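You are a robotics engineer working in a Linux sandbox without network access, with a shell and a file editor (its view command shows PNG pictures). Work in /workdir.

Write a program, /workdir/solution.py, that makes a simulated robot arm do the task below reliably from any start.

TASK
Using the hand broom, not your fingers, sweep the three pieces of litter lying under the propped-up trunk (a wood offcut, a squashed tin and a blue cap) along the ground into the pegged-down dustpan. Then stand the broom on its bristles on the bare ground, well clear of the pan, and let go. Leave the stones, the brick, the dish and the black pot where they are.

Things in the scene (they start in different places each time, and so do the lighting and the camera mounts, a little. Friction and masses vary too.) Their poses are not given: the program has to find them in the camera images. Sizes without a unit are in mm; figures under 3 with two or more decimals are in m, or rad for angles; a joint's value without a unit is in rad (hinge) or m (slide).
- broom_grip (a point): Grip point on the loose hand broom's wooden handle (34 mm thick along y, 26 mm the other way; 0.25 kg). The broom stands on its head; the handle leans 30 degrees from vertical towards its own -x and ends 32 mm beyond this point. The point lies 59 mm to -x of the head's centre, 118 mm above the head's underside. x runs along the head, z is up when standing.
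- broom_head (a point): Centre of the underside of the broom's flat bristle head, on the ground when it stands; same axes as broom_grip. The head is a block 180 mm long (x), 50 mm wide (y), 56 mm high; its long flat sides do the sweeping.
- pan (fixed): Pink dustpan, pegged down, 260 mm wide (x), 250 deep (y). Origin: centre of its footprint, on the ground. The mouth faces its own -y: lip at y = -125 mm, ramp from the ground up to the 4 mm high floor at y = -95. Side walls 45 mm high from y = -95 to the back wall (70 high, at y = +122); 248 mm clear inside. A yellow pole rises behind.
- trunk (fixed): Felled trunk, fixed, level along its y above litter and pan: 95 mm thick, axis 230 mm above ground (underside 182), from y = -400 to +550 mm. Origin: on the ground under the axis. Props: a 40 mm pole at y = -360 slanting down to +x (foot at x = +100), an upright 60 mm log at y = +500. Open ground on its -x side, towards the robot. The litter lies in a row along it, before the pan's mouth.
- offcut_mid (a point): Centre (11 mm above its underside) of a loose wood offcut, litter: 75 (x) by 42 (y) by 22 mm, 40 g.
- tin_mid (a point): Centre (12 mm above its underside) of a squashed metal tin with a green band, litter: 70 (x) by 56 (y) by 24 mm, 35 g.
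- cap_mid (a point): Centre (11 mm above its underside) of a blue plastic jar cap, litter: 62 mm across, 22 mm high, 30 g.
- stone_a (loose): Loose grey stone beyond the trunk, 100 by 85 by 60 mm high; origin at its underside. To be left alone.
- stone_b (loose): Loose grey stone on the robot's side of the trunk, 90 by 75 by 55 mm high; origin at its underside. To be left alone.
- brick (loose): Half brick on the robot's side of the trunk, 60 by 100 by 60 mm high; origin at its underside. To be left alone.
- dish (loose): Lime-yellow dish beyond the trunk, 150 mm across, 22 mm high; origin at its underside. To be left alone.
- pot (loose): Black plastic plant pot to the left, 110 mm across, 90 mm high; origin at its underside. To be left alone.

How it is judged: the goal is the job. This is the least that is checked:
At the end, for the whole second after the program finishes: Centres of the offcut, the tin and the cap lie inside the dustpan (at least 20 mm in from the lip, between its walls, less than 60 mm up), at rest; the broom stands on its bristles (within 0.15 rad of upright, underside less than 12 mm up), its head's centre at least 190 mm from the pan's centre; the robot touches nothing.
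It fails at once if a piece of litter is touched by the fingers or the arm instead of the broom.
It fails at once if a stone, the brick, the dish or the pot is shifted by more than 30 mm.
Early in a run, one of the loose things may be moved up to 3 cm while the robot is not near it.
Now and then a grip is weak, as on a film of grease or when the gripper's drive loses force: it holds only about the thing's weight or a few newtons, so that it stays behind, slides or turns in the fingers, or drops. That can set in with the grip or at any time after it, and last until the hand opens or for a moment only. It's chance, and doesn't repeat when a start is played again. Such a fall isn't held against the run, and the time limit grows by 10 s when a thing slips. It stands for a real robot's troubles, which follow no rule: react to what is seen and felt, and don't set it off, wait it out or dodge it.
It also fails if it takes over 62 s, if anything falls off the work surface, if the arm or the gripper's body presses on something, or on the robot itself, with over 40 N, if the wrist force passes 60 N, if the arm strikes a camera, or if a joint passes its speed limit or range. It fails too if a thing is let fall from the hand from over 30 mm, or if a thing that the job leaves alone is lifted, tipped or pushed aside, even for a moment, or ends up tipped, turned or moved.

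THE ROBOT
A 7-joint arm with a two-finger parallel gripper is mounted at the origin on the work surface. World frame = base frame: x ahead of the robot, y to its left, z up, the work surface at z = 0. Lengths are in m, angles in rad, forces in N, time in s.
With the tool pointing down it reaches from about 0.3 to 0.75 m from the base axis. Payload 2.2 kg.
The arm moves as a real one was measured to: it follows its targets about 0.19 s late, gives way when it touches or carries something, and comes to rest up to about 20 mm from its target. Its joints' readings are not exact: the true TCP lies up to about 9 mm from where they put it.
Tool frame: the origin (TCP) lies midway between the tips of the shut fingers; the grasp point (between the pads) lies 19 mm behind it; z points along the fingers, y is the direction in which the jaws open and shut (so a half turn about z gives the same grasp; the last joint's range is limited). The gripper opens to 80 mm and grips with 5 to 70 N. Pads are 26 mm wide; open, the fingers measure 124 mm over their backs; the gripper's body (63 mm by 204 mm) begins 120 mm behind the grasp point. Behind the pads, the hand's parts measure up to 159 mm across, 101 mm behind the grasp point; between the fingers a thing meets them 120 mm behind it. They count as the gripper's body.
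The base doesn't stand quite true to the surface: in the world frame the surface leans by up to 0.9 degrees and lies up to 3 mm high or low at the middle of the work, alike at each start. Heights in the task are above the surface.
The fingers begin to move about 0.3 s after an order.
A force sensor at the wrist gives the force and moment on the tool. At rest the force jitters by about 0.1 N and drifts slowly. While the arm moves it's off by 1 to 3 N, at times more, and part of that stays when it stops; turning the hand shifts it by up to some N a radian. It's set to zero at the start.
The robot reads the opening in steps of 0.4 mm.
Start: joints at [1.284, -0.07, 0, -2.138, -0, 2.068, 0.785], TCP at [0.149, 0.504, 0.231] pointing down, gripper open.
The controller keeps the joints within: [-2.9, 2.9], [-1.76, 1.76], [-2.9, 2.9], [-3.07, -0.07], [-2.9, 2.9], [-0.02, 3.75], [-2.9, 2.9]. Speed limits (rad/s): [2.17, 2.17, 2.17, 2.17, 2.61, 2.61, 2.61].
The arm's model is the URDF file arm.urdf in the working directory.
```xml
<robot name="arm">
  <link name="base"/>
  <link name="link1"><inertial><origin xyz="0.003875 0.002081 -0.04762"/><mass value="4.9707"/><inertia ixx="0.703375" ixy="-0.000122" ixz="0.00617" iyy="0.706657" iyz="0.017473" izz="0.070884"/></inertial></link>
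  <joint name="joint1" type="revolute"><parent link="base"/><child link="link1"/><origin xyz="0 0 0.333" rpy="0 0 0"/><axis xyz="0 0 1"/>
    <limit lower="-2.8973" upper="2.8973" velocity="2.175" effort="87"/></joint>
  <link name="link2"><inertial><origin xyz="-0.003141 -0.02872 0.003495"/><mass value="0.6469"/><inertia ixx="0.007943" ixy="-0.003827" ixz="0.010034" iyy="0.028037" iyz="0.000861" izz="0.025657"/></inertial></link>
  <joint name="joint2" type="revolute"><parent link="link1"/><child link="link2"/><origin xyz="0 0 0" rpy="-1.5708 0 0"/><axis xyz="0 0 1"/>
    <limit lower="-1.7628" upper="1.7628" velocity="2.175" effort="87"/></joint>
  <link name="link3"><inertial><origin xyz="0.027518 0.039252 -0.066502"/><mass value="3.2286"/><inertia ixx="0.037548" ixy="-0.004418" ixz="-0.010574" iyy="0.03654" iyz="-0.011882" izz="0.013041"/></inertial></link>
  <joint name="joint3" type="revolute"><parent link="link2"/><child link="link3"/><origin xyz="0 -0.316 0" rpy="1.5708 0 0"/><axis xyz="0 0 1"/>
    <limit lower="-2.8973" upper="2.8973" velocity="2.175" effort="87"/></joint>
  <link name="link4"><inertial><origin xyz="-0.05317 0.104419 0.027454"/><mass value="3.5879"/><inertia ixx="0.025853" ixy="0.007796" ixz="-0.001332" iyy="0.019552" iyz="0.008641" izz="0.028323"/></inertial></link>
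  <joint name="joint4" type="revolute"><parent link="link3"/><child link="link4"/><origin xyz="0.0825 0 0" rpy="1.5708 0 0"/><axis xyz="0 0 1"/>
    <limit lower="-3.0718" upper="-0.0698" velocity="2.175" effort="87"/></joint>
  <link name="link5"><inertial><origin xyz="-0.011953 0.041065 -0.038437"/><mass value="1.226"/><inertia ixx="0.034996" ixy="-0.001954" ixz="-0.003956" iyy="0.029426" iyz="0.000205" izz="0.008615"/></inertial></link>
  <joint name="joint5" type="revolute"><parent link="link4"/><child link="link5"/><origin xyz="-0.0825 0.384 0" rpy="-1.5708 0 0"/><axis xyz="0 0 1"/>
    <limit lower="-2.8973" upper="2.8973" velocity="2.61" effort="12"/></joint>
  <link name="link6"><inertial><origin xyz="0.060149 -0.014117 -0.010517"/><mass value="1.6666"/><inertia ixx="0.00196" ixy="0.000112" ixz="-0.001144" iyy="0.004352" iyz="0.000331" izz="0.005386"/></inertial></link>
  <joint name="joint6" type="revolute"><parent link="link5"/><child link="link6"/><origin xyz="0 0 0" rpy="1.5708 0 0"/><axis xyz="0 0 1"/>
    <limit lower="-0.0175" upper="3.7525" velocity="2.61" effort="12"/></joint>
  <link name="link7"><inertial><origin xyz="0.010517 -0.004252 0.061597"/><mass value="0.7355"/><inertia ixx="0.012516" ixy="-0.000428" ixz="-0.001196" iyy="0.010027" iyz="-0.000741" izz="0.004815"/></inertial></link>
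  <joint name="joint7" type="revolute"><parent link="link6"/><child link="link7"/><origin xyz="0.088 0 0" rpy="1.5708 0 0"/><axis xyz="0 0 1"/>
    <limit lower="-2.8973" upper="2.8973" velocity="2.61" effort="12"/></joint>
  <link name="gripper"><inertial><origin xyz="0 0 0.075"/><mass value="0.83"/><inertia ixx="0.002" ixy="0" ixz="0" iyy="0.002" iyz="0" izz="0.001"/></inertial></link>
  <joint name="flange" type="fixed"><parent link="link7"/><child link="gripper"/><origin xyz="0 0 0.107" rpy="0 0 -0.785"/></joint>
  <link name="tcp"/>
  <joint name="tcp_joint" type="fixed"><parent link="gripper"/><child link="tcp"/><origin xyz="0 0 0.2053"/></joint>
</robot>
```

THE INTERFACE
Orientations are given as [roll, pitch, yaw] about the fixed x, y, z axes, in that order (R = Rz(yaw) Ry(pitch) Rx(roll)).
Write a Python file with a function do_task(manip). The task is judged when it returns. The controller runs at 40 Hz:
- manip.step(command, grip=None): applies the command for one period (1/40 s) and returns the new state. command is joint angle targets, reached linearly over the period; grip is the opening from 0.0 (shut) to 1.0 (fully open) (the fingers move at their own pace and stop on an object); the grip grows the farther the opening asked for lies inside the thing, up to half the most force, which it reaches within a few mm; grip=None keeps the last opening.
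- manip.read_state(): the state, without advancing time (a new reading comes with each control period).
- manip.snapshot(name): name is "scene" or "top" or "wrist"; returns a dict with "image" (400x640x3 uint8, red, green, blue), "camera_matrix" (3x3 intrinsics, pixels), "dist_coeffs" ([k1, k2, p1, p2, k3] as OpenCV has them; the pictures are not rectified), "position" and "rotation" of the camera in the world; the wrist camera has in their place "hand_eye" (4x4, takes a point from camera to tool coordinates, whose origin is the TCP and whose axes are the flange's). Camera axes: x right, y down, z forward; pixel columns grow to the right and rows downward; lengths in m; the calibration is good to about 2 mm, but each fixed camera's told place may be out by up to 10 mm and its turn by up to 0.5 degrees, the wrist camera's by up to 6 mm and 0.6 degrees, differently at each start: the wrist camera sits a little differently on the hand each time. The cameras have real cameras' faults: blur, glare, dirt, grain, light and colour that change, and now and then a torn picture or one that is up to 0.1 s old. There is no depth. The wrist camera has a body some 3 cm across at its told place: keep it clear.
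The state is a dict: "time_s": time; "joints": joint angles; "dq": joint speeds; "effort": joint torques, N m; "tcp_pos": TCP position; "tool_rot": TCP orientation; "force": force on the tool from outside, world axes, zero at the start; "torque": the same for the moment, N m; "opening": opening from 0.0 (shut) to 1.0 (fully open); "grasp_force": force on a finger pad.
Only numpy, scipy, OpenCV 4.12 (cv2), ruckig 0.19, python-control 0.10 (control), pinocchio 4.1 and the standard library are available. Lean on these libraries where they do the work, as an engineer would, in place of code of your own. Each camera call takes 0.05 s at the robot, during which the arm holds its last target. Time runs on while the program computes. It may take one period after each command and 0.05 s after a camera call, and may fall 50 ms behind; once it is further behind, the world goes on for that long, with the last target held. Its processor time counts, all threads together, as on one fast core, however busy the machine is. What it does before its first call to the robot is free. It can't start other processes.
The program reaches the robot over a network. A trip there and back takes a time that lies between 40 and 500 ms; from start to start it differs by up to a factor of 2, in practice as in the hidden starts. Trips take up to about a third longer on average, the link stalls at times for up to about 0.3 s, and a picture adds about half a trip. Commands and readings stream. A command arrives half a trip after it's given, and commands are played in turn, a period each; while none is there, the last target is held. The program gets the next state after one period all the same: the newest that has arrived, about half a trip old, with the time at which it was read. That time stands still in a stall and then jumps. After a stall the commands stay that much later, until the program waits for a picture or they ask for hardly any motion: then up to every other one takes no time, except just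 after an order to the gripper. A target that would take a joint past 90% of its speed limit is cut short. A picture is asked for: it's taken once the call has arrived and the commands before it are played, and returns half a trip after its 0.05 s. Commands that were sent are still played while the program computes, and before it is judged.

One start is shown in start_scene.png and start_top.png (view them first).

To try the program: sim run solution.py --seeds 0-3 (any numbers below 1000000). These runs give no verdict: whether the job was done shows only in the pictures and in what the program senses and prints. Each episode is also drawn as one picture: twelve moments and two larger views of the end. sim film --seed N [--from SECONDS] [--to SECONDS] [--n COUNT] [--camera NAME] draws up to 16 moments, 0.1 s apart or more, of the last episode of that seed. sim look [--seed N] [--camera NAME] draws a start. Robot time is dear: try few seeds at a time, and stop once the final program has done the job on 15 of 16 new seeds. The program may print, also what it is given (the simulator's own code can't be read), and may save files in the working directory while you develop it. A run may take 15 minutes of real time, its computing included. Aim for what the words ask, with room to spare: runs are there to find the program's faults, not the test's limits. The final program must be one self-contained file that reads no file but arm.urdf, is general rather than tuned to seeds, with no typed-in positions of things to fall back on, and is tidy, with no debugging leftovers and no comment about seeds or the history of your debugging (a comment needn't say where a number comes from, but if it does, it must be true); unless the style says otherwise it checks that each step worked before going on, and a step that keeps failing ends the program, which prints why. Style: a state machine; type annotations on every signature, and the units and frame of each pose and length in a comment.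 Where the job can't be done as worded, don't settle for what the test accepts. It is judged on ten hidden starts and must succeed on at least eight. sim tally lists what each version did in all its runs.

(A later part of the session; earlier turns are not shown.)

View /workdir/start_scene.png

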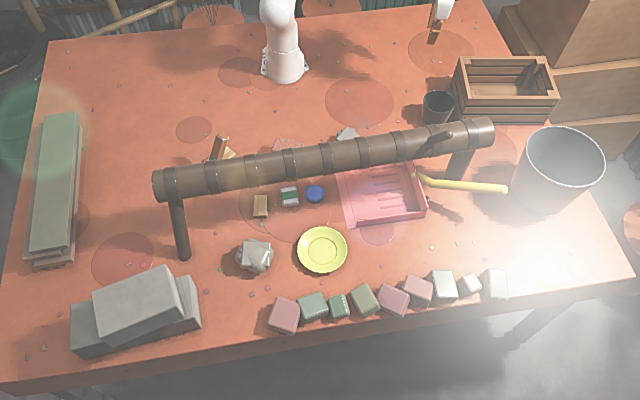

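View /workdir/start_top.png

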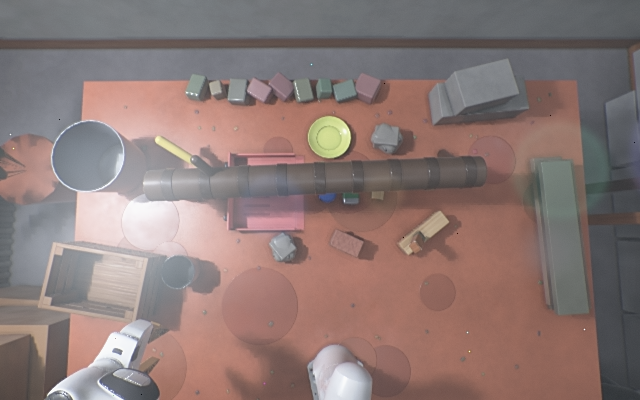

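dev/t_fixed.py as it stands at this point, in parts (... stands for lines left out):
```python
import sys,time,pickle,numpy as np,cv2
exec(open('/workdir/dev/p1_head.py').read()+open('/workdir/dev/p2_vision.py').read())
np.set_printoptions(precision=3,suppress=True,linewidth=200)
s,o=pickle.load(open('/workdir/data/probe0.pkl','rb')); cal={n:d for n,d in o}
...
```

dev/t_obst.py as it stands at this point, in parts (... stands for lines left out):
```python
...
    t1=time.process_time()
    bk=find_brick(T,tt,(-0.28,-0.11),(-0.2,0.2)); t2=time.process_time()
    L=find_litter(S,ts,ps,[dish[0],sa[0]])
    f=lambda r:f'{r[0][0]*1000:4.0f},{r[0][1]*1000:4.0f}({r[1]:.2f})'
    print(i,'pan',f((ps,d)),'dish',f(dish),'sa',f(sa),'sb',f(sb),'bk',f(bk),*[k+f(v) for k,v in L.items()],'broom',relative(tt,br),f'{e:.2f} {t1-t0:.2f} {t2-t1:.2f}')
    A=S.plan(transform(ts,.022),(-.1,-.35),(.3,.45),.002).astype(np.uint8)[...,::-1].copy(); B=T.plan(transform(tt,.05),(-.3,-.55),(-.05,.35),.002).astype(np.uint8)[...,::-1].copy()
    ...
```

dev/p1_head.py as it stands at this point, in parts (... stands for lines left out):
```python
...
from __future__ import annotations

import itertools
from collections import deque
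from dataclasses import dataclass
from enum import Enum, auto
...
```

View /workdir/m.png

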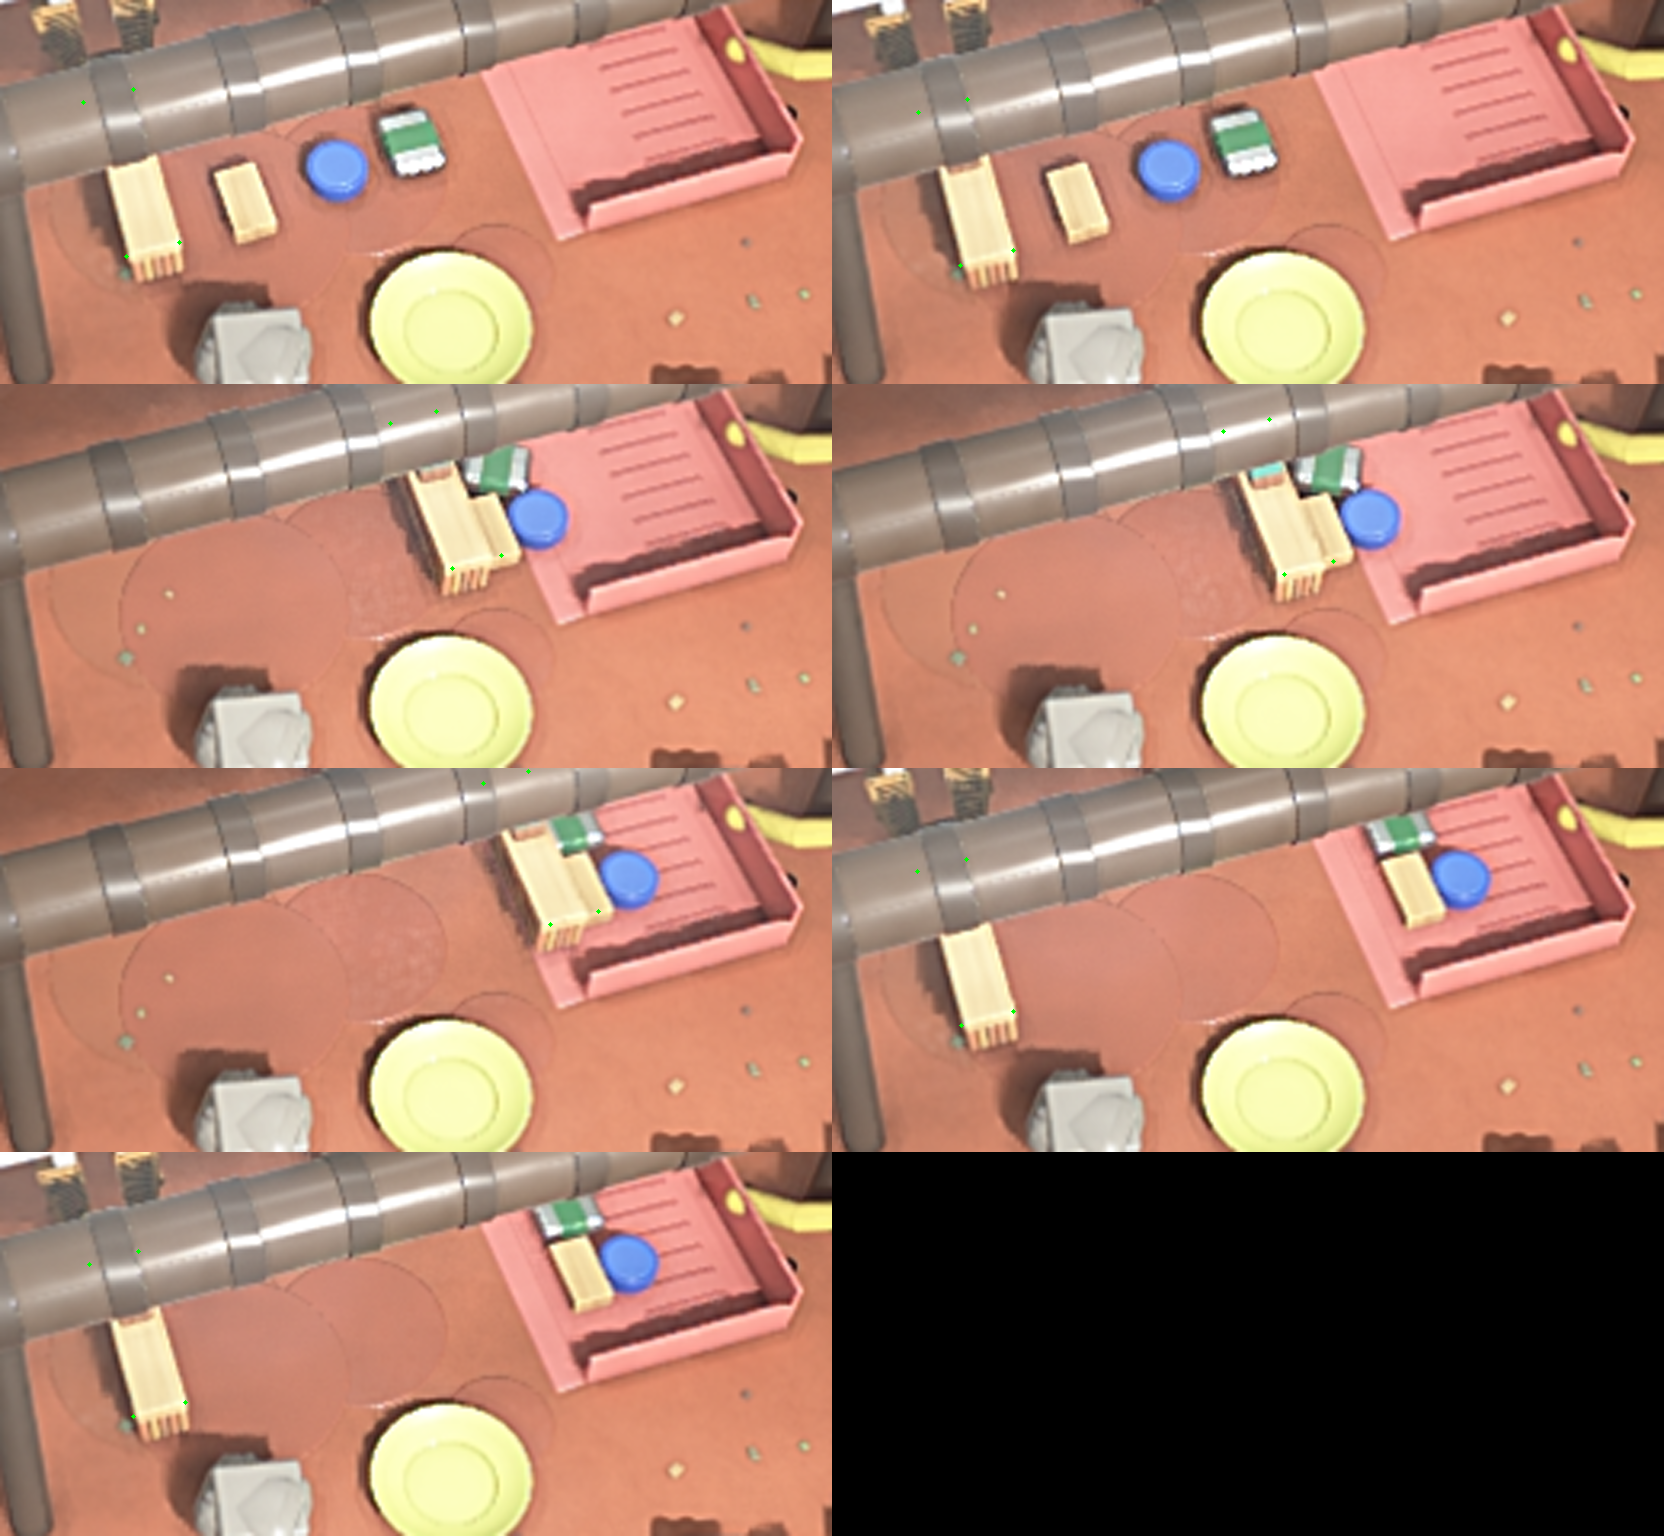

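```bash
cd /workdir/dev; python3 - <<'E'
s=open('p2_vision.py').read()
s=s.replace('''    scores = edge_scores(view, strokes, frames, blur).mean(axis=1)
    return frames''','''    scores = np.concatenate([edge_scores(view, strokes, frames[i:i + 2000], blur).mean(axis=1)
                             for i in range(0, len(frames), 2000)])
    return frames''')
s=s.replace('''    def edges(self, blur''','''    def pixels(self, points: Array) -> Array:
        """Picture coordinates (n, 2) of world points (n, 3), m."""
        rays = np.c_[points, np.ones(len(points))] @ self.projection.T
        return rays[:, :2] / rays[:, 2:]

    def cast(self, frame: Array, points: Array, z: float) -> Array:
        """Where points (n, 3) appear on the plane at height z: (n, 2); all in m, in `frame` (to world)."""
        eye = apply(np.linalg.inv(frame), self.eye)
        return eye[:2] + (points[:, :2] - eye[:2]) * ((eye[2] - z) / (eye[2] - points[:, 2:]))

    def edges(self, blur''')
s=s.replace('''    eye = apply(np.linalg.inv(frame), view.eye)
    handle = np''','''    handle = np''').replace('''    cast = eye[:2] + (handle[:, :2] - eye[:2]) * ((eye[2] - HEAD_HEIGHT) / (eye[2] - handle[:, 2:]))
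    bare = np.ones(plan.shape[:2], np.uint8)
    cv2.fillConvexPoly(bare, cv2.convexHull(np.round((cast - low) / cell).astype(np.int32)), 0)
''','''    bare = np.ones(plan.shape[:2], np.uint8)
    blank(bare, (view.cast(frame, handle, HEAD_HEIGHT) - low) / cell)
''')
s=s.replace('''def tint(''','''def blank(mask: Array, pixels: Array) -> None:
    """Zero a mask inside the convex hull of some picture coordinates (n, 2)."""
    cv2.fillConvexPoly(mask, cv2.convexHull(np.round(pixels).astype(np.int32)), 0)


def tint(''',1)
s=s.replace('''def edge_scores(''','''def circle(radius: float, z: float) -> Array:
    """Closed polyline of a level circle at height z, m."""
    angles = np.linspace(0, 2 * np.pi, 25)
    return np.column_stack([radius * np.cos(angles), radius * np.sin(angles), np.full(25, z)])


def edge_scores(''',1)
a=s.index('def find_litter(')
s=s[:a]+'''def find_broom_closely(view: View, guess: Array, trunk: Array, reach: float) -> tuple[Array, float]:
    """The standing broom's flat pose within `reach` m of `guess` in a wrist picture, and the fit's score.

    The flat poses are in the world frame."""
    steps = np.linspace(-reach, reach, 2 * int(reach / 0.0045) + 1)
    nearby = upright(grid(steps, steps, np.linspace(-5 * reach, 5 * reach, 2 * int(reach / 0.012) + 1)))
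    fits = []
    for turn in (0.0, np.pi):
        frame = transform(guess + [0, 0, turn])
        frame, _ = best_fit(view, broom_outline()[::3], frame @ nearby, 2.0)
        strokes = clear_of_trunk(view, broom_outline(), frame, trunk)
        if len(strokes) > 30:
            fits.append(refine(view, strokes, frame, (0.006, 0.004, 0.05), 1.0))
    frame, score = max(fits, key=lambda fit: fit[1], default=(transform(guess), 0.0))
    return flat(frame), score


def find_toe(view: View, guess: Array, trunk: Array) -> tuple[Array, float]:
    """The flat pose near `guess` of the broom on the ground under the trunk, seen from beyond the trunk,
    and the fit's score. The flat poses are in the world frame, as this camera has it."""
    length, width = HEAD_HALF
    frame = transform(guess)
    bristles = [[(length, y, 0.002), (length, y, 0.034)] for y in np.linspace(-0.8 * width, 0.8 * width, 5)]
    strokes = np.concatenate([
        clear_of_trunk(view, outline(rectangle(HEAD_HALF, HEAD_HEIGHT)), frame, trunk),
        outline([(length, -width, 0), (length, width, 0)], *bristles)])
    steps = np.arange(-0.036, 0.037, 0.002)
    frames = frame @ upright(grid(steps, steps, (-0.04, 0.0, 0.04)))
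    # The toe's face is yellow right down to the ground, and the ground before it is not.
    face = grid([length], np.linspace(-0.02, 0.02, 7), np.linspace(0.004, 0.03, 4))
    before = grid(np.linspace(length + 0.004, length + 0.016, 4), np.linspace(-0.02, 0.02, 7), [0.0])
    yellow = tint(view.image, view.ground)
    pixels = (view.projection @ frames @ np.c_[np.r_[face, before], np.ones(2 * len(face))].T).astype(np.float32)
    samples = cv2.remap(yellow, pixels[:, 0] / pixels[:, 2], pixels[:, 1] / pixels[:, 2], cv2.INTER_LINEAR)
    contrasts = samples[:, :len(face)].mean(axis=1) - samples[:, len(face):].mean(axis=1)
    scores = edge_scores(view, strokes, frames, 0.0).mean(axis=1)
    best = (scores + 0.25 * contrasts / max(contrasts.max(), 0.03)).argmax()
    return flat(frames[best]), float(scores[best])


def handle_profiles(view: View, broom: Array) -> list[Array]:
    """Strength of the crosswise edges down the held handle in a wrist picture, near its root and at its end.

    `broom` is the transform from the broom, as it was gripped, to the world."""
    root, end = view.pixels(apply(broom, np.array([handle_point(a, 0.0, 0.0) for a in (-0.065, HANDLE_END)])))
    crosswise = np.maximum(-view.edges(0.0)[..., 0], 0)
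    return [cv2.getRectSubPix(crosswise, (25, rows), (float(u), float(v))).mean(axis=1)
            for (u, v), rows in ((root, 130), (end, 150))]


def has_slipped(before: Sequence[Array], now: Sequence[Array]) -> bool:
    """Whether handle profiles have shifted by more than a few pixels, or no longer match."""
    reach, slack, kept = 20, 3, []
    for old, new in zip(before, now):
        match = cv2.matchTemplate(np.pad(new, reach)[:, None], old[:, None], cv2.TM_CCOEFF_NORMED).ravel()
        kept.append(match[reach - slack:reach + slack + 1].max())
        if match.max() > max(0.5, kept[-1] + 0.15):
            return True
    return max(kept) < 0.45


@dataclass(frozen=True)
class Piece:
    """What a piece of litter looks like."""
    name: str
    colour: Callable[[Array, Array], Array]     # high on the piece, given a picture and the ground's colour
    patch: tuple[float, ...]                    # m: radius, or half sizes, of the part with that colour
    rim: Array                                  # m: polyline around its top, its own frame


LITTER = (
    Piece("cap", lambda image, _: excess(image, (-1, 0, 1)), (0.031,), circle(0.030, LITTER_HEIGHT)),
    Piece("tin", lambda image, _: excess(image, (-3, 4, -1)), (0.020,), rectangle((0.035, 0.027), LITTER_HEIGHT)),
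    Piece("offcut", lambda image, ground: tint(image, ground) + excess(image, (-0.3, 0.3, 0)), (0.0375, 0.021),
          rectangle((0.0375, 0.021), LITTER_HEIGHT)))


def find_litter(view: View, trunk: Array, pan: Array, obstacles: Sequence[Array],
                broom: Array | None) -> dict[str, tuple[Array, float]]:
    """Centre (x, y in m, trunk frame) and score of each piece seen in the lane or the pan.

    `trunk` is this view's flat pose, world. The flat poses `pan` and `broom` (if that is under the trunk)
    and the `obstacles` (x, y, radius in m) are in the trunk's frame."""
    under, cell = transform(trunk), 0.003
    low, high = np.array([-0.15, -0.30]), np.array([0.15, pan[1] + PAN_BACK_Y - 0.008])
    plan = cv2.GaussianBlur(view.plan(transform(trunk, LITTER_HEIGHT), low, high, cell), (0, 0), 0.8)
    free = np.ones(plan.shape[:2], np.uint8)
    girth = circle(TRUNK_RADIUS + 0.005, 0.0)
    hiding = [np.array([(x, y, TRUNK_HEIGHT + z) for x, z, _ in girth for y in TRUNK_ENDS])]
    hiding += [circle(radius + 0.008, LITTER_HEIGHT) + [x, y, 0] for x, y, radius in obstacles]
    if broom is not None:
        head = np.r_[rectangle(HEAD_HALF + [0.008, 0.003], 0.0), rectangle(HEAD_HALF + [0.008, 0.003], 0.065)]
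        hiding.append(apply(transform(broom), head))
    for points in hiding:
        blank(free, (view.cast(under, points, LITTER_HEIGHT) - low) / cell)
    turns = grid(np.linspace(-0.012, 0.012, 7), np.linspace(-0.012, 0.012, 7), np.arange(0, np.pi, np.pi / 16))
    found = {}
    for piece in LITTER:
        colour = piece.colour(plan, view.ground)
        candidates = patches(np.where(free, colour, np.median(colour[free > 0])), piece.patch, low, cell, 3)
        fits = []
        for pose, contrast in candidates:
            strokes = clear_of_trunk(view, outline(piece.rim), under @ transform((*pose[:2], 0)), trunk)
            if len(strokes) >= 8 and contrast > 0.4 * candidates[0][1]:
                frame, score = best_fit(view, strokes, under @ transform((*pose[:2], 0)) @ upright(turns), 0.0)
                fits.append((score + 0.5 * contrast / candidates[0][1], relative(trunk, flat(frame))[:2], score))
        if fits:
            _, centre, score = max(fits, key=lambda fit: fit[0])
            found[piece.name] = (centre, score)
            blank(free, (circle(0.033, 0.0)[:, :2] + centre - low) / cell)
    return found


def find_round(view: View, trunk: Array, colour: Callable[[Array, Array], Array], radius: float, z: float,
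               xs: Sequence[float]) -> tuple[Array, float]:
    """A roundish thing beside the lane, between `xs` (m, trunk frame): (x, y, radius in m), and its contrast.

    `trunk` is this view's flat pose, world, and z (m) the height at which the thing is widest."""
    low, cell = (xs[0], -0.32), 0.004
    plan = view.plan(transform(trunk, z), low, (xs[1], 0.30), cell)
    (pose, contrast), = patches(colour(plan, view.ground), (radius,), low, cell)
    return np.array([pose[0], pose[1], radius]), contrast


def greyness(image: Array, ground: Array) -> Array:
    """High where a pixel is neither red like the ground nor tinted."""
    return excess(image, (-1, 1, 0)) - 2 * abs(tint(image, ground))


def far_obstacles(view: View, trunk: Array) -> list[Array]:
    """Discs (x, y, radius in m, trunk frame) over the dish and the stone beyond the trunk."""
    return [find_round(view, trunk, tint, 0.075, 0.022, (0.07, 0.32))[0],
            find_round(view, trunk, greyness, 0.052, 0.035, (0.06, 0.28))[0] + [0, 0, 0.006]]


def near_obstacles(view: View, trunk: Array) -> list[Array]:
    """Discs (x, y, radius in m, trunk frame) over the stone and the brick on the robot's side, if seen."""
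    stone, contrast = find_round(view, trunk, greyness, 0.047, 0.035, (-0.30, -0.09))
    discs = [stone + [0, 0, 0.005]] if contrast > 0.1 else []
    strokes = outline(rectangle(BRICK_HALF, BRICK_HEIGHT))
    poses = grid(np.arange(-0.26, -0.13, 0.006), np.arange(-0.13, 0.13, 0.006), np.arange(0, np.pi, np.pi / 14))
    frame, _ = best_fit(view, strokes, transform(trunk) @ upright(poses), 1.0)
    frame, score = refine(view, strokes, frame, (0.006, 0.006, 0.15), 0.0)
    if score > 0.55:
        brick = relative(trunk, flat(frame))
        discs += [np.array([*compose(brick, (0, y, 0))[:2], 0.036]) for y in (-0.03, 0.03)]
    return discs

'''
a=s.index('def redness'); b=s.index('# ---------------------------------------------------------------- fitting')
s=s[:a]+'''def excess(image: Array, weights: Sequence[float]) -> Array:
    """A weighted sum of each pixel's red, green and blue, as a share of its brightness."""
    return (image @ np.array(weights, np.float32)) / (image.mean(axis=2) + 40)


'''+s[b:]
s=s.replace("(image @ np.array([-share, 1, share - 1], np.float32)) / (image.mean(axis=2) + 40)","excess(image, (-share, 1, share - 1))")
open('p2_vision.py','w').write(s)

s=open('p3_arm.py').read()
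s=s.replace('''        self.forces: deque[Array] = deque([np.zeros(3)], maxlen=6)          # the latest readings, N, world
''','''        self.wrenches: deque[Array] = deque([np.zeros(6)], maxlen=6)        # the latest readings, N, N m, world
''').replace('''        return np.mean(self.forces, axis=0)
''','''        return np.mean(self.wrenches, axis=0)[:3]

    @property
    def moment(self) -> Array:
        """The smoothed moment on the tool, N m, world."""
        return np.mean(self.wrenches, axis=0)[3:]
''').replace('''self.forces.append(np.asarray(self.state["force"], float))''','''self.wrenches.append(np.r_[self.state["force"], self.state["torque"]])''')
s=s.replace('''    def yield_here''','''    def set_fingers(self, opening: float) -> None:
        """Order an opening (share of fully open) and wait until the fingers have got there or stopped."""
        self.opening = opening
        self.hold(0.6)
        for _ in range(14):
            last, since = self.state["opening"], self.time
            self.hold(0.1)
            gripping = opening < 0.5 and self.state["grasp_force"] > 1.0 and self.time > since
            if abs(self.state["opening"] - opening) < 0.1 or (gripping and abs(self.state["opening"] - last) < 0.01):
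                return

    def yield_here''')
open('p3_arm.py','w').write(s)

s=open('p4_plan.py').read()
s+='''
LANE_MARGIN = 0.022                         # m to keep between the head and the things to be left alone


def lane(ys: Array, wanted: Array, pan: Array, obstacles: Sequence[Array]) -> Array:
    """The x for the head's centre at each y, as near `wanted` as the room allows; m, trunk frame.

    `pan` is a flat pose and `obstacles` are discs (x, y, radius), all in the trunk's frame."""
    funnel = 0.4 * np.maximum(pan[1] + PAN_FLOOR_Y - HEAD_HALF[1] - 0.01 - ys, 0)
    play = PAN_HALF_INSIDE - HEAD_HALF[0] - 0.016 + funnel
    middle = pan[0] - np.tan(pan[2]) * PAN_FLOOR_Y
    low, high = np.maximum(middle - play, -0.08), np.minimum(middle + play, 0.01)      # beyond, the trunk is near
    for x, y, radius in obstacles:
        reach = radius + LANE_MARGIN
        keep = HEAD_HALF[0] + reach - np.maximum(abs(ys - y) - HEAD_HALF[1], 0) ** 2 / (4 * reach)
        low, high = (low, np.minimum(high, x - keep)) if x > 0 else (np.maximum(low, x + keep), high)
    if (low - high).max() / 2 > LANE_MARGIN - 0.005:
        raise StepFailed("the lane is too narrow for the broom")
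    return np.where(low <= high, np.minimum(np.maximum(wanted, low), high), (low + high) / 2)


def in_pan(centre: Array, pan: Array) -> bool:
    """Whether a piece's centre (x, y) lies well inside the pan (flat pose); m, trunk frame."""
    x, y, _ = relative(pan, (*centre, 0.0))
    return bool(abs(x) < PAN_HALF_INSIDE - 0.01 and PAN_LIP_Y + 0.035 < y < PAN_BACK_Y)

'''
open('p4_plan.py','w').write(s)
E
cat > p5_job.py <<'E'

# ---------------------------------------------------------------- the job

TIME_LIMIT = 62.0                           # s
SLIP_GRACE = 10.0                           # s more after a slip
MAX_FAILURES = 3                            # of any one state
CARRY_HEIGHT = 0.012                        # m, the head's underside above the ground
SWEEP_HEIGHT = 0.007                        # m: over the pan's floor, yet low on the litter
PORCH = np.array([-0.085, -0.28, -0.15])    # flat pose, trunk frame, in which the head turns clear of the prop
ENTRY_X = -0.05                             # m, trunk frame, until the lane has been looked at closely
PUSH_DEPTH = -0.078                         # m, pan frame: y of the head's face at the end of the sweep
STOPS = (-0.28, -0.175)                     # m, pan frame: y of the head's face at the looks on the way


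class Slipped(StepFailed):
    """The broom has moved in the fingers."""


class State(Enum):
    """The steps of the job; each is the method of `Job` with that name."""
    SURVEY = auto()
    LOOK = auto()
    GRIP = auto()
    FETCH = auto()
    ENTER = auto()
    GAUGE = auto()
    SWEEP = auto()
    WITHDRAW = auto()
    INSPECT = auto()
    PARK = auto()
    RELEASE = auto()
    DONE = auto()


class Job:
    """The state machine. Each state checks its own work and returns the next state or raises StepFailed."""

    def __init__(self, manip: Any) -> None:
        self.arm = Arm(manip)
        self.failures: Counter[State] = Counter()
        self.deadline = TIME_LIMIT                  # s
        self.trunk = np.zeros(3)                    # flat pose, world as the arm has it
        self.seen_trunk: dict[str, Array] = {}      # flat pose, world as each fixed camera has it
        self.pan = np.zeros(3)                      # flat pose, trunk frame
        self.far: list[Array] = []                  # discs (x, y, radius), m, trunk frame, beyond the lane
        self.near: list[Array] = []                 # the same on the robot's side
        self.litter: dict[str, Array] = {}          # centres (x, y) of the pieces last seen, m, trunk frame
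        self.broom = np.zeros(3)                    # flat pose in which it last stood, world
        self.hold = SWEEP_GRIP                      # tool to broom frame, of the grip in use
        self.holding = False
        self.profiles: list[Array] = []             # the handle's looks just after it was gripped
        self.ground = 0.0                           # m, world z of the ground as the held broom feels it
        self.entry_y = 0.0                          # m, trunk frame: where the head comes in behind the litter
        self.track: list[Array] = []                # (x, y) that the head has swept through, m, trunk frame
        self.errand = State.ENTER                   # what to go on with once the broom is in the sweeping grip
        self.remark = ""                            # why the litter is not known to be in the pan

    def run(self) -> None:
        """Run the states until the job is done or one of them keeps failing."""
        state = State.SURVEY
        while state is not State.DONE:
            try:
                state = getattr(self, state.name.lower())()
            except StepFailed as failure:
                print(f"{self.arm.time:.1f} s: {state.name} failed: {failure}")
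                self.failures[state] += 1
                if self.failures[state] >= MAX_FAILURES:
                    print(f"Giving up: {state.name} keeps failing ({failure}).")
                    if self.holding:
                        self.let_go()
                    return
                self.deadline += SLIP_GRACE * isinstance(failure, Slipped)
                state = state if state in (State.SURVEY, State.LOOK) else State.RELEASE
        print(f"Not done: {self.remark}." if self.remark else "Done: the litter is in the pan and the broom stands.")

    # ------------------------------------------------------------ the held broom

    @property
    def held(self) -> Array:
        """Transform from the held broom to the world, as measured."""
        return self.arm.tool @ np.linalg.inv(self.hold)

    @property
    def head(self) -> Array:
        """The held broom's flat pose in the trunk's frame."""
        return relative(self.trunk, flat(self.held))

    def tool_at(self, pose: Sequence[float], height: float) -> Array:
        """Tool to world, with the held broom at a flat pose (trunk frame), `height` m above the ground."""
        return transform(compose(self.trunk, pose), self.ground + height) @ self.hold

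    def gripped(self) -> bool:
        """Whether the fingers press firmly on something as thick as the handle."""
        thickness = 2 * HANDLE_HALF[1 if self.hold is SWEEP_GRIP else 0]
        return abs(0.08 * self.arm.state["opening"] - thickness) < 0.005 and self.arm.state["grasp_force"] > 15

    def check_hold(self) -> None:
        """Raise Slipped unless the fingers and the wrist picture show the broom as it was gripped."""
        if not self.gripped():
            raise Slipped("the fingers have lost their grip")
        if all(has_slipped(self.profiles, handle_profiles(self.arm.view("wrist", count), self.held))
               for count in (1, 3)):
            raise Slipped("the handle has moved in the fingers")

    def carry(self, poses: Sequence[Sequence[float]], height: float, speed: float) -> bool:
        """Carry the broom through flat poses (trunk frame), `height` m up, and check that it is still held.

        False if it stopped short because the load felt different or something was in the way."""
        arm = self.arm
        sag, force = arm.moment @ self.held[:3, 1], arm.force

        def feels_wrong() -> bool:
            """Whether the grip, the broom's moment about the wrist or the sideways force has changed."""
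            return (not self.gripped() or abs(arm.moment @ self.held[:3, 1] - sag) > 0.2
                    or np.linalg.norm((arm.force - force)[:2]) > 6.0)

        stopped = arm.move([self.tool_at(pose, height) for pose in poses], speed, feels_wrong)
        arm.settle()
        blocked = stopped and np.linalg.norm((arm.force - force)[:2]) > 4.0
        if blocked:
            arm.yield_here()
            arm.hold(0.3)
        self.check_hold()
        if blocked:
            raise Blocked("something is in the broom's way")
        return not stopped

    def touch_down(self, depth: float) -> bool:
        """Lower the broom until the ground bears it, but no more than `depth` m below where that is expected."""
        arm = self.arm
        hanging, goal = arm.force[2], arm.aim
        goal[2, 3] += self.ground - depth - (goal @ np.linalg.inv(self.hold))[2, 3]
        arm.move([goal], 0.022, lambda: arm.force[2] - hanging > BROOM_WEIGHT, trimming=False)
        arm.settle(trimming=False)
        borne = arm.force[2] - hanging > 0.8 * BROOM_WEIGHT
        arm.yield_here()
        return bool(borne)

    def lift(self, height: float) -> None:
        """Raise the standing broom by `height` m and check that it came along."""
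        self.arm.move([transform(flat(self.held), self.ground + height) @ self.hold], 0.05, trimming=False)
        self.arm.settle()
        self.check_hold()

    def let_go(self) -> None:
        """Stand the broom where it is and open the fingers."""
        if self.holding:
            self.touch_down(0.008)
            self.broom = flat(self.held)
        self.holding, self.arm.load = False, 0.0
        self.arm.set_fingers(1.0)

    def see_litter(self, camera: str, view: View) -> dict[str, Array]:
        """Centres (x, y in m, trunk frame) of the pieces that a fixed camera's picture shows clearly."""
        found = find_litter(view, self.seen_trunk[camera], self.pan, self.far + self.near,
                            self.head if self.holding else None)
        note('litter',camera,found)
        return {name: centre for name, (centre, score) in found.items() if score > 0.25}

    # ------------------------------------------------------------ states

    def survey(self) -> State:
        """Find the trunk, the pan, the litter and the broom with the fixed cameras."""
        top, scene = self.arm.view("top"), self.arm.view("scene")
        (from_top, top_score), (from_scene, scene_score) = find_trunk([top, scene])
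        if min(top_score, scene_score) < 0.25:
            raise StepFailed("the trunk is not in sight")
        self.seen_trunk = {"top": from_top, "scene": from_scene}
        self.trunk = (from_top + from_scene) / 2
        self.pan, pan_score = find_pan(scene, from_scene)
        if pan_score < 0.25:
            self.pan, pan_score = find_pan(top, from_top)
        if pan_score < 0.25:
            raise StepFailed("the pan is not in sight")
        broom, broom_score = find_broom(top, from_top)
        if broom_score < 0.25:
            raise StepFailed("the broom is not in sight")
        self.broom = compose(self.trunk, relative(from_top, broom))
        self.far = far_obstacles(scene, from_scene)
        self.litter = self.see_litter("scene", scene)
        behind_prop = PROP_Y + 0.085
        self.entry_y = behind_prop if len(self.litter) < len(LITTER) else max(
            behind_prop, min(y for _, y in self.litter.values()) - 0.115)
        note('survey',from_top,top_score,from_scene,scene_score,'pan',self.pan,pan_score,'broom',self.broom,relative(from_top, broom),broom_score)
        return State.LOOK

    def choose_grip(self) -> Array:
        """The sweeping grip if it fits where the broom stands, or else a grip for fetching it."""
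        options = [(grip, 0.025) for grip in (SWEEP_GRIP, *FETCH_GRIPS)] + [(SWEEP_GRIP, 0.008)]
        for grip, gap in options if self.errand is State.ENTER else options[::-1]:
            if grip_fits(self.arm.kin, self.broom, grip, self.trunk, gap):
                return grip
        raise StepFailed("no grip fits where the broom stands")

    def see_broom(self, reach: float) -> None:
        """Measure the standing broom's pose with the wrist camera, up to `reach` m from where it should be."""
        for count in (1, 3):
            broom, score = find_broom_closely(self.arm.view("wrist", count), self.broom, self.trunk, reach)
            note('see broom',broom,broom-self.broom,score)
            if score > 0.4:
                self.broom = broom
                return
        raise StepFailed("the broom is not seen standing")

    def go_over_broom(self) -> None:
        """Choose a grip and bring the open hand to its place for looking at the broom."""
        arm, grip = self.arm, self.choose_grip()
        look = approach(self.broom, grip)[0]
        if grip is not self.hold or np.linalg.norm(pose_error(look, arm.aim)) > 0.15:
            arm.follow(swing(arm.kin, arm.target, arm.kin.solve_afresh(look), self.trunk), 0.55)
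            arm.settle()
        self.hold = grip
        note('grip',[grip is g for g in (SWEEP_GRIP,*FETCH_GRIPS)].index(True),trunk_gap([transform(self.broom)@grip],self.trunk))

    def look(self) -> State:
        """Look at the broom from above. That ends the job if it stands where it may stay."""
        parked = self.errand is State.PARK and self.pan[1] - relative(self.trunk, self.broom)[1] > 0.35
        if not parked:
            self.go_over_broom()
        self.see_broom(0.12 if self.failures[State.LOOK] else 0.06)
        if parked:
            return State.DONE
        self.go_over_broom()
        return State.GRIP

    def grip(self) -> State:
        """Line up, look again, shut the fingers on the handle and lift the broom."""
        arm = self.arm
        arm.move(approach(self.broom, self.hold)[1:2], 0.25)
        arm.settle()
        self.see_broom(0.04)
        resting = arm.force
        if arm.move(approach(self.broom, self.hold)[1:], 0.12, lambda: np.linalg.norm(arm.force - resting) > 6.0):
            raise StepFailed("the fingers met something on the way to the handle")
        arm.hold(0.1, trimming=True)
        arm.set_fingers(0.0)
        note('shut',arm.state['opening']*80,arm.state['grasp_force'],self.held[2,3])
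        if not self.gripped():
            raise StepFailed("the fingers have no firm grip on the handle")
        self.holding, self.ground = True, self.held[2, 3]
        self.profiles = handle_profiles(arm.view("wrist"), self.held)
        arm.load = BROOM_WEIGHT
        self.lift(SWEEP_HEIGHT if self.errand is State.SWEEP else CARRY_HEIGHT)
        return self.errand if self.hold is SWEEP_GRIP else State.FETCH

    def fetch(self) -> State:
        """Carry the broom away from the trunk, to where the sweeping grip fits."""
        place = relative(self.trunk, roomy_place(self.arm.kin, self.broom, self.trunk))
        return State.RELEASE if self.carry([place], CARRY_HEIGHT, 0.12) else State.FETCH

    def enter(self) -> State:
        """Turn the broom square to the trunk and bring it under the trunk, behind the litter."""
        turned = abs(self.head[2]) < abs(PORCH[2]) + 0.05 and self.head[1] > PORCH[1] - 0.02
        poses = [PORCH, (ENTRY_X, self.entry_y, 0.0)][turned:]
        return State.GAUGE if self.carry(poses, CARRY_HEIGHT, 0.16) else State.ENTER

    def gauge(self) -> State:
        """Feel the ground's height, match the scene camera to the arm by the broom, and see what flanks the lane."""
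        if not self.touch_down(0.018):
            raise Slipped("the broom did not bear on the ground")
        note('ground',self.held[2,3],self.ground)
        self.ground = self.held[2, 3]
        scene, trunk = self.arm.view("scene"), self.seen_trunk["scene"]
        toe, score = find_toe(scene, compose(trunk, self.head), trunk)
        note('toe',relative(trunk, toe)-self.head,score,self.head)
        if score > 0.2:
            self.trunk = compose(self.trunk, (*(self.head - relative(trunk, toe))[:2], 0.0))
        self.far = far_obstacles(scene, trunk)
        self.near = near_obstacles(self.arm.view("top", 1), self.seen_trunk["top"])
        note('obstacles',self.far,self.near)
        self.litter = self.see_litter("scene", scene)
        self.errand = State.SWEEP
        self.lift(SWEEP_HEIGHT)
        return State.SWEEP

    def sweep(self) -> State:
        """Push the litter on by one stroke, then see how it lies."""
        x, y, yaw = self.head
        *stops, last = (self.pan[1] + face - HEAD_HALF[1] for face in (*STOPS, PUSH_DEPTH))
        ahead = np.array([centre for centre in self.litter.values()
                          if centre[1] > y and not in_pan(centre, self.pan)]).reshape(-1, 2)
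        nearest = ahead[:, 1].min(initial=last + 0.06)
        end = next((stop for stop in stops if stop > max(y + 0.04, nearest)), last)
        middle = (ahead[:, 0].min() + ahead[:, 0].max()) / 2 if len(ahead) else x

        # The litter follows the head sideways, so the head draws back before it centres itself on the litter.
        poses = []
        if y < self.entry_y + 0.02:
            x = middle
        elif abs(ahead[:, 0] - x).max(initial=0.0) > 0.06 and abs(middle - x) > 0.01 or abs(yaw) > 0.08:
            y -= 0.012
            poses.append((x, y, yaw))
            x = middle
        ys = np.linspace(y, max(end, y), 12)
        xs = np.interp(ys, (y, max(self.pan[1] + PAN_LIP_Y - 0.08, y + 0.08)), (x, x + self.pan[0] - middle))
        xs = lane(ys, xs, self.pan, self.far + self.near)
        note('stroke',self.head,xs[::3],xs[-1],end)
        try:
            arrived = self.carry(poses + [(*place, 0.0) for place in zip(xs, ys)], SWEEP_HEIGHT, 0.10)
        except Blocked:
            arrived, end = True, last
        finally:
            self.track = [place for place in self.track if place[1] < y] + list(np.c_[xs, ys])
        if arrived and end == last:
            self.errand = State.WITHDRAW
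        else:
            self.litter = self.see_litter("scene", self.arm.view("scene"))
        return self.errand

    def withdraw(self) -> State:
        """Go back along the swept track, out of the pan."""
        xs, ys = np.array(self.track).T
        back = np.linspace(self.head[1], self.entry_y, 20)
        poses = [(*place, 0.0) for place in zip(np.interp(back, ys, xs), back)]
        return State.INSPECT if self.carry(poses, CARRY_HEIGHT, 0.18) else State.WITHDRAW

    def inspect(self) -> State:
        """See whether all the litter lies in the pan, and sweep again if not and time allows."""
        self.litter = {}
        for camera in ("scene", "top"):
            for name, centre in self.see_litter(camera, self.arm.view(camera)).items():
                self.litter.setdefault(name, centre)
            if len(self.litter) == len(LITTER):
                break
        outside = [piece.name for piece in LITTER
                   if piece.name not in self.litter or not in_pan(self.litter[piece.name], self.pan)]
        self.remark = f"not seen in the pan: {', '.join(outside)}" if outside else ""
        self.failures[State.INSPECT] += bool(outside)
        again = outside and self.failures[State.INSPECT] < MAX_FAILURES and self.arm.time < self.deadline - 18
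        self.errand = State.SWEEP if again else State.PARK
        return self.errand

    def park(self) -> State:
        """Carry the broom to the bare ground beside the trunk, far from the pan."""
        return State.RELEASE if self.carry([PORCH], CARRY_HEIGHT, 0.12) else State.PARK

    def release(self) -> State:
        """Stand the broom, open the fingers and draw the hand back to where it can see the broom."""
        self.let_go()
        if self.arm.state["opening"] < 0.8:
            raise StepFailed("the fingers did not open")
        look, line_up, _ = approach(self.broom, self.hold)
        self.arm.move([line_up, look], 0.25)
        self.arm.settle()
        return State.LOOK


def do_task(manip: Any) -> None:
    """Sweep the litter into the pan and stand the broom."""
    Job(manip).run()
E
python3 - <<'E'
s=open('/workdir/dev/p5_job.py').read()
s=s.replace('''class State(Enum)''','''class Blocked(StepFailed):
    """The broom has met something that does not give way."""


class State(Enum)''')
open('/workdir/dev/p5_job.py','w').write(s)
E
sed -i 's/from collections import deque/from collections import Counter, deque/' p1_head.py
cat > build.sh <<'E'
cd /workdir/dev; cat p1_head.py p2_vision.py p3_arm.py p4_plan.py p5_job.py > all.py; cat all.py rec.py > try.py; grep -v '^ *note(' all.py > ../solution.py
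E
sh build.sh
cat > t_off.py <<'E'
from t_kin import *
import pickle,glob
log,shots,notes=pickle.load(open('/workdir/data/run_222166505.pkl','rb')); k=Kinematics()
S=[x for x in shots if x[0]=='scene']; V=[(View([d for _,d,_,_ in S[i:i+3]]),S[i][2]) for i in range(0,len(S),3)]
ts=notes[0][2][2]; pan=notes[0][2][4]; np.set_printoptions(precision=3)
for v,s in V:
    B=flat(k.tool(s['joints'])@np.linalg.inv(SWEEP_GRIP)); t0=time.process_time()
    far=far_obstacles(v,ts)
    print(find_litter(v,ts,pan,far,relative(ts,B)),time.process_time()-t0)
    if v is not V[0][0]: toe,sc=find_toe(v,B,ts); print('   toe',relative(ts,toe)-relative(ts,B),sc)
W=[(View([d],k.tool(s['joints'])),k.tool(s['joints'])@np.linalg.inv(SWEEP_GRIP)) for n,d,s,i in shots if n=='wrist']
ref=handle_profiles(*W[3])
for w in W:
    p=handle_profiles(*w); print(has_slipped(ref,p),[(m.argmax()-20,round(float(m.max()),2)) for m in [cv2.matchTemplate(np.pad(n,20)[:,None],o[:,None],cv2.TM_CCOEFF_NORMED).ravel() for o,n in zip(ref,p)]])
for w in W[:2]: t0=time.process_time(); print(find_broom_closely(w[0],np.array([.459,-.251,-1.04]),ts,.06),time.process_time()-t0)
E
python3 t_off.py
cat > t_obst2.py <<'E'
from t_fixed import *
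cal['top']=dict(cal['top'],position=np.array([0.42,0.06,1.268])); cal['scene']=dict(cal['scene'],position=np.array([1.385,-0.1,1.338]))
for i in range(40):
    T,S=look('top',i),look('scene',i)
    (tt,a),(ts,b)=find_trunk([T,S]); ps,d=find_pan(S,ts); br,e=find_broom(T,tt)
    far=far_obstacles(S,ts); L=find_litter(S,ts,ps,far,None); L2=find_litter(T,tt,ps,far,None)
    f=lambda r:f'{r[0][0]*1000:4.0f},{r[0][1]*1000:4.0f}({r[1]:.2f})'
    F=[transform(br),transform(br+[0,0,np.pi])]
    print(i,f'{a:.2f} {b:.2f}',*[k+f(v) for k,v in L.items()],'|',*[k+f(v) for k,v in L2.items()],'| %.2f'%br[2],'dtint %.4f'%(bare_head_tint(T,F[0])-bare_head_tint(T,F[1])),'dedge %.3f'%-np.diff(edge_scores(T,broom_outline(),np.array(F),0.).mean(1))[0])
E
python3 t_obst2.py
```

```text
{'cap': (array([-0.013, -0.045]), 0.8451943397521973), 'tin': (array([-0.016,  0.037]), 0.6990633010864258), 'offcut': (array([-0.003, -0.141]), 0.9766934514045715)} 0.09705371000000018
{'cap': (array([-0.013, -0.045]), 0.8542687296867371), 'tin': (array([-0.016,  0.037]), 0.7210700511932373), 'offcut': (array([-0.003, -0.141]), 1.006483793258667)} 0.07553586999999995
   toe [-0.01   0.004  0.   ] 0.5677680373191833
{'cap': (array([-0.013, -0.045]), 0.8619239330291748), 'tin': (array([-0.016,  0.037]), 0.7209718227386475), 'offcut': (array([-0.003, -0.141]), 1.0118223428726196)} 0.0668919400000001
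   toe [-0.004  0.004  0.   ] 0.5462070107460022
{'cap': (array([0.011, 0.163]), 0.8014650344848633), 'tin': (array([-0.044,  0.127]), 0.4817866384983063), 'offcut': (array([0.015, 0.111]), 0.3166727125644684)} 0.06965405000000002
   toe [-0.008 -0.002 -0.04 ] 0.47815418243408203
{'cap': (array([0.011, 0.163]), 0.7990254759788513), 'tin': (array([-0.056,  0.143]), 0.44902756810188293), 'offcut': (array([0.009, 0.112]), 0.3995509743690491)} 0.05605397999999995
   toe [-0.    -0.006  0.   ] 0.46986281871795654
{'cap': (array([0.011, 0.262]), 0.8814399838447571), 'tin': (array([-0.043,  0.23 ]), 0.532000720500946), 'offcut': (array([0.012, 0.209]), 0.34702110290527344)} 0.06855473999999995
   toe [-0.01  -0.002 -0.04 ] 0.4365701973438263
{'cap': (array([0.011, 0.262]), 0.8810138702392578), 'tin': (array([-0.055,  0.22 ]), 0.48476195335388184), 'offcut': (array([0.011, 0.211]), 0.7314565777778625)} 0.07528720999999994
   toe [-0.008  0.004  0.   ] 0.5786781907081604
{'cap': (array([0.011, 0.262]), 0.8822919726371765), 'tin': (array([-0.055,  0.22 ]), 0.48970213532447815), 'offcut': (array([0.011, 0.211]), 0.7348991632461548)} 0.07321843999999977
   toe [-0.004  0.004 -0.04 ] 0.5854052901268005
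True [(np.int64(5), 0.12), (np.int64(-18), 0.51)]
True [(np.int64(-14), 0.21), (np.int64(-7), 0.36)]
False [(np.int64(0), 0.98), (np.int64(0), 0.98)]
False [(np.int64(0), 1.0), (np.int64(0), 1.0)]
False [(np.int64(0), 0.94), (np.int64(0), 0.95)]
False [(np.int64(0), 0.84), (np.int64(-1), 0.88)]
False [(np.int64(1), 0.85), (np.int64(-1), 0.93)]
False [(np.int64(1), 0.86), (np.int64(-1), 0.94)]
False [(np.int64(1), 0.88), (np.int64(-1), 0.88)]
False [(np.int64(1), 0.86), (np.int64(-1), 0.93)]
False [(np.int64(2), 0.85), (np.int64(-1), 0.9)]
True [(np.int64(17), 0.28), (np.int64(-19), 0.37)]
(array([ 0.499, -0.277, -0.988]), 0.777818500995636) 0.03379650000000023
(array([ 0.498, -0.277, -0.987]), 0.6609385013580322) 0.035187609999999925
0 0.69 0.57 cap  -4,-138(0.88) tin   8, -52(0.80) offcut   6,  36(0.83) | cap -12,-129(0.97) tin-162,-294(0.46) offcut 129, 110(0.33) | -1.12 dtint 0.0113 dedge 0.046
1 0.71 0.75 cap -10, -45(0.84) tin -13,  37(0.71) offcut   0,-144(0.85) | cap -22, -42(1.05) tin -50,  45(0.59) offcut 138, 369(0.28) | -1.03 dtint 0.0153 dedge 0.025
2 0.61 0.70 cap -13,-138(0.99) tin  10,  40(0.75) offcut  -6, -45(0.96) | cap -24,-135(0.82) tin -51, -31(0.51) offcut-120,-234(0.29) | -1.37 dtint 0.0110 dedge 0.082
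3 0.66 0.69 cap  -7, -45(1.02) tin -10,  37(0.65) offcut   3,-141(0.92) | cap -10, -45(0.97) tin -24,  42(0.33) offcut -97, 287(0.35) | -0.95 dtint 0.0128 dedge 0.055
4 0.51 0.56 cap  15,  36(1.08) tin  10,-140(0.66) offcut  -3, -48(0.88) | cap -12,-144(0.51) tin -46, -39(0.48) offcut 122, -78(0.36) | -1.24 dtint 0.0125 dedge 0.102
5 0.57 0.55 cap  -9,  40(0.84) tin  -7, -41(0.67) offcut -21,-135(0.87) | cap -24,  40(0.71) tin -37,-121(0.77) offcut -44, -34(0.55) | -1.05 dtint 0.0086 dedge -0.036
6 0.56 0.59 cap   3,-144(0.99) tin -20,  33(0.64) offcut -21, -45(1.08) | cap -30,  33(0.58) tin -37, -33(0.49) offcut-145, 363(0.45) | -1.03 dtint 0.0003 dedge 0.021
7 0.67 0.78 cap -13, -39(1.01) tin  13,  52(0.71) offcut   6,-132(0.92) | cap -24, -51(0.92) tin -45,-129(0.34) offcut 136, -18(0.39) | -1.61 dtint 0.0154 dedge 0.144
8 0.65 0.62 cap  -7, -51(0.94) tin  -5,  39(0.69) offcut -13,-138(1.13) | cap -21, -45(0.99) tin -53,-124(0.60) offcut -37,  56(0.51) | -1.62 dtint 0.0047 dedge 0.065
9 0.45 0.71 cap -22,-141(0.89) tin -22, -44(0.69) offcut -12,  39(1.01) | cap -35,-144(0.92) tin -30, -45(0.77) offcut -33,  57(0.77) | -0.90 dtint 0.0029 dedge -0.041
10 0.64 0.74 cap  -3, -42(0.94) tin -19,  43(0.75) offcut -12,-135(0.87) | cap  -3, -42(0.90) tin -24,  40(0.45) offcut -47,-129(0.60) | -1.23 dtint 0.0170 dedge 0.042
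11 0.45 0.71 cap  11,-141(0.94) tin  -2, -53(0.77) offcut   0,  36(1.00) | cap-111, 306(0.39) tin 147, 363(0.45) offcut 138,  78(0.29) | -1.14 dtint 0.0129 dedge 0.033
12 0.63 0.60 cap -10,  37(0.85) tin -23, -53(0.68) offcut   9,-141(0.94) | cap -33, -54(0.69) tin 150, 352(0.33) offcut  85, 348(0.57) | -1.58 dtint 0.0187 dedge 0.052
13 0.52 0.52 cap   5,-141(0.94) tin  -8,  28(0.74) offcut -22, -54(1.01) | cap -46,  27(0.33) tin -45, -42(0.49) offcut -93, 144(0.22) | -1.02 dtint 0.0116 dedge 0.003
14 0.59 0.57 cap  -1, -45(0.90) tin -16,  40(0.59) offcut  -9,-138(0.94) | cap -24,  42(0.65) tin -45,-124(0.49) offcut -37, 217(0.53) | -1.11 dtint 0.0080 dedge 0.006
15 0.58 0.79 cap  -4, -45(0.95) tin  -7,  34(0.61) offcut  -6,-138(0.96) | cap -13, -45(1.02) tin -43,-129(0.46) offcut 141, 321(0.43) | -1.01 dtint 0.0158 dedge 0.060
16 0.55 0.69 cap   2,  36(0.97) tin -16, -43(0.59) offcut -19,-135(0.81) | cap -30, -54(0.67) tin -44,-135(0.56) offcut 134, 276(0.33) | -1.49 dtint 0.0186 dedge 0.088
17 0.61 0.53 cap -16, -33(0.90) tin   7,-130(0.81) offcut  -1,  45(0.95) | cap -25, -39(0.97) tin -42,  54(0.37) offcut  78, 240(0.42) | -1.00 dtint 0.0204 dedge 0.028
18 0.56 0.75 cap  11, -42(0.96) tin   3,  43(0.61) offcut  -4,-141(0.95) | cap -47, 168(0.55) tin -45, 288(0.64) offcut 147, 369(0.35) | -0.91 dtint 0.0166 dedge 0.055
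19 0.68 0.56 cap  -0, -54(0.97) tin  -7,-143(0.70) offcut  -0,  30(0.77) | cap -12, -48(0.96) tin -27,-128(0.33) offcut -96, 327(0.27) | -0.99 dtint 0.0160 dedge -0.006
20 0.63 0.60 cap   3,-132(1.03) tin -13, -47(0.71) offcut   6,  39(0.79) | cap -21, -54(0.67) tin-154,-312(0.30) offcut 147, 358(0.18) | -1.05 dtint 0.0145 dedge -0.031
21 0.69 0.69 cap   9,-138(1.03) tin   8, -50(0.56) offcut -18,  33(0.75) | cap -45,  47(0.75) tin -93, 357(0.30) offcut  84, 403(0.65) | -1.39 dtint 0.0078 dedge 0.033
22 0.72 0.60 cap  -7, -39(1.02) tin -20,-130(0.73) offcut -10,  42(0.97) | cap -37,-135(0.72) tin -46,  60(0.45) offcut 148, 425(0.22) | -1.08 dtint 0.0127 dedge 0.028
23 0.54 0.60 cap   5,-144(1.01) tin -17, -56(0.66) offcut  -0,  33(0.90) | cap -31, -48(0.64) tin -41,  51(0.50) offcut-144, 385(0.26) | -0.89 dtint 0.0127 dedge -0.005
24 0.74 0.87 cap -22,  37(0.97) tin   4,-141(0.65) offcut  11, -54(0.79) | cap -27,  37(0.93) tin-134,-279(0.59) offcut  85, 375(0.29) | -1.58 dtint 0.0149 dedge 0.152
25 0.49 0.58 cap  -9, -51(0.91) tin  -1,  34(0.53) offcut -18,-147(0.87) | cap -19, -51(0.82) tin -45,-157(0.45) offcut-135,-297(0.34) | -1.17 dtint 0.0071 dedge 0.033
26 0.57 0.73 cap  11, -48(0.96) tin  -1,-142(0.65) offcut  -4,  43(0.78) | cap-162,-258(0.44) tin-128,-303(0.38) offcut 154, 266(0.27) | -0.89 dtint 0.0022 dedge 0.001
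27 0.65 0.58 cap -11,-126(0.84) tin  13, -30(0.76) offcut  24, -42(0.41) | cap -18,-135(1.02) tin -38,  51(0.38) offcut 102, 416(0.28) | -1.03 dtint 0.0182 dedge -0.030
28 0.61 0.68 cap -13,  39(0.91) tin  -2,-136(0.79) offcut   9, -51(1.05) | cap -21,  34(0.98) tin -48,-132(0.31) offcut  -1, 366(0.33) | -1.55 dtint 0.0128 dedge 0.090
29 0.75 0.55 cap  15, -33(0.97) tin  11,  49(0.63) offcut -21,-126(0.81) | cap -51,-133(0.62) tin -95, 332(0.50) offcut -94, 326(0.55) | -0.99 dtint 0.0079 dedge 0.030
30 0.68 0.71 cap  -7,-138(0.89) tin   2,  41(0.69) offcut  12, -47(0.77) | cap -21,-138(0.84) tin -28,  33(0.30) offcut 148, 390(0.22) | -1.23 dtint 0.0189 dedge 0.093
31 0.47 0.68 cap -10,  36(1.02) tin   5, -49(0.77) offcut  11,-141(0.69) | cap -22,  39(0.97) tin-141,-308(0.45) offcut -96, 273(0.44) | -0.84 dtint 0.0108 dedge -0.069
32 0.66 0.68 cap  -1, -42(0.99) tin  -8,  34(0.75) offcut   9,-138(0.84) | cap  -6, -38(1.01) tin -48,  49(0.37) offcut 109, 411(0.53) | -0.96 dtint 0.0131 dedge -0.011
33 0.71 0.64 cap -18, -51(0.98) tin   5,  28(0.70) offcut -18,-141(0.89) | cap -21, -42(1.01) tin -50,-121(0.52) offcut  87, 372(0.51) | -0.90 dtint 0.0143 dedge 0.004
34 0.57 0.71 cap  -1, -51(0.97) tin   4,  35(0.62) offcut  -9,-134(0.88) | cap -87, 309(0.37) tin -44,-129(0.38) offcut -90, 225(0.31) | -1.40 dtint 0.0163 dedge 0.071
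35 0.70 0.66 cap  14, -51(0.87) tin   9,-134(0.76) offcut -18,  36(0.86) | cap -50,  26(0.48) tin -18,-141(0.16) offcut 137, 288(0.31) | -0.95 dtint 0.0080 dedge 0.009
36 0.59 0.61 cap  -9,-144(0.97) tin   5, -46(0.74) offcut -13,  33(0.90) | cap -18,-135(1.03) tin -46,  57(0.54) offcut-115, 303(0.56) | -1.19 dtint 0.0036 dedge -0.027
37 0.61 0.56 cap -13,-147(1.04) tin -10,  32(0.77) offcut -12, -60(0.84) | cap -28,-141(0.96) tin -50,  48(0.64) offcut -41, -34(0.77) | 2.17 dtint 0.0021 dedge -0.029
38 0.71 0.68 cap  -7,  42(0.79) tin   8, -42(0.60) offcut  -3,-135(0.80) | cap -15,  37(0.93) tin -40,-126(0.63) offcut 142,-144(0.32) | -1.14 dtint 0.0148 dedge 0.104
39 0.54 0.61 cap   3,  36(1.01) tin -10, -53(0.53) offcut  12,-141(0.64) | cap -27, -54(0.62) tin -90, 324(0.47) offcut  88, 389(0.30) | -0.98 dtint 0.0142 dedge -0.037
```

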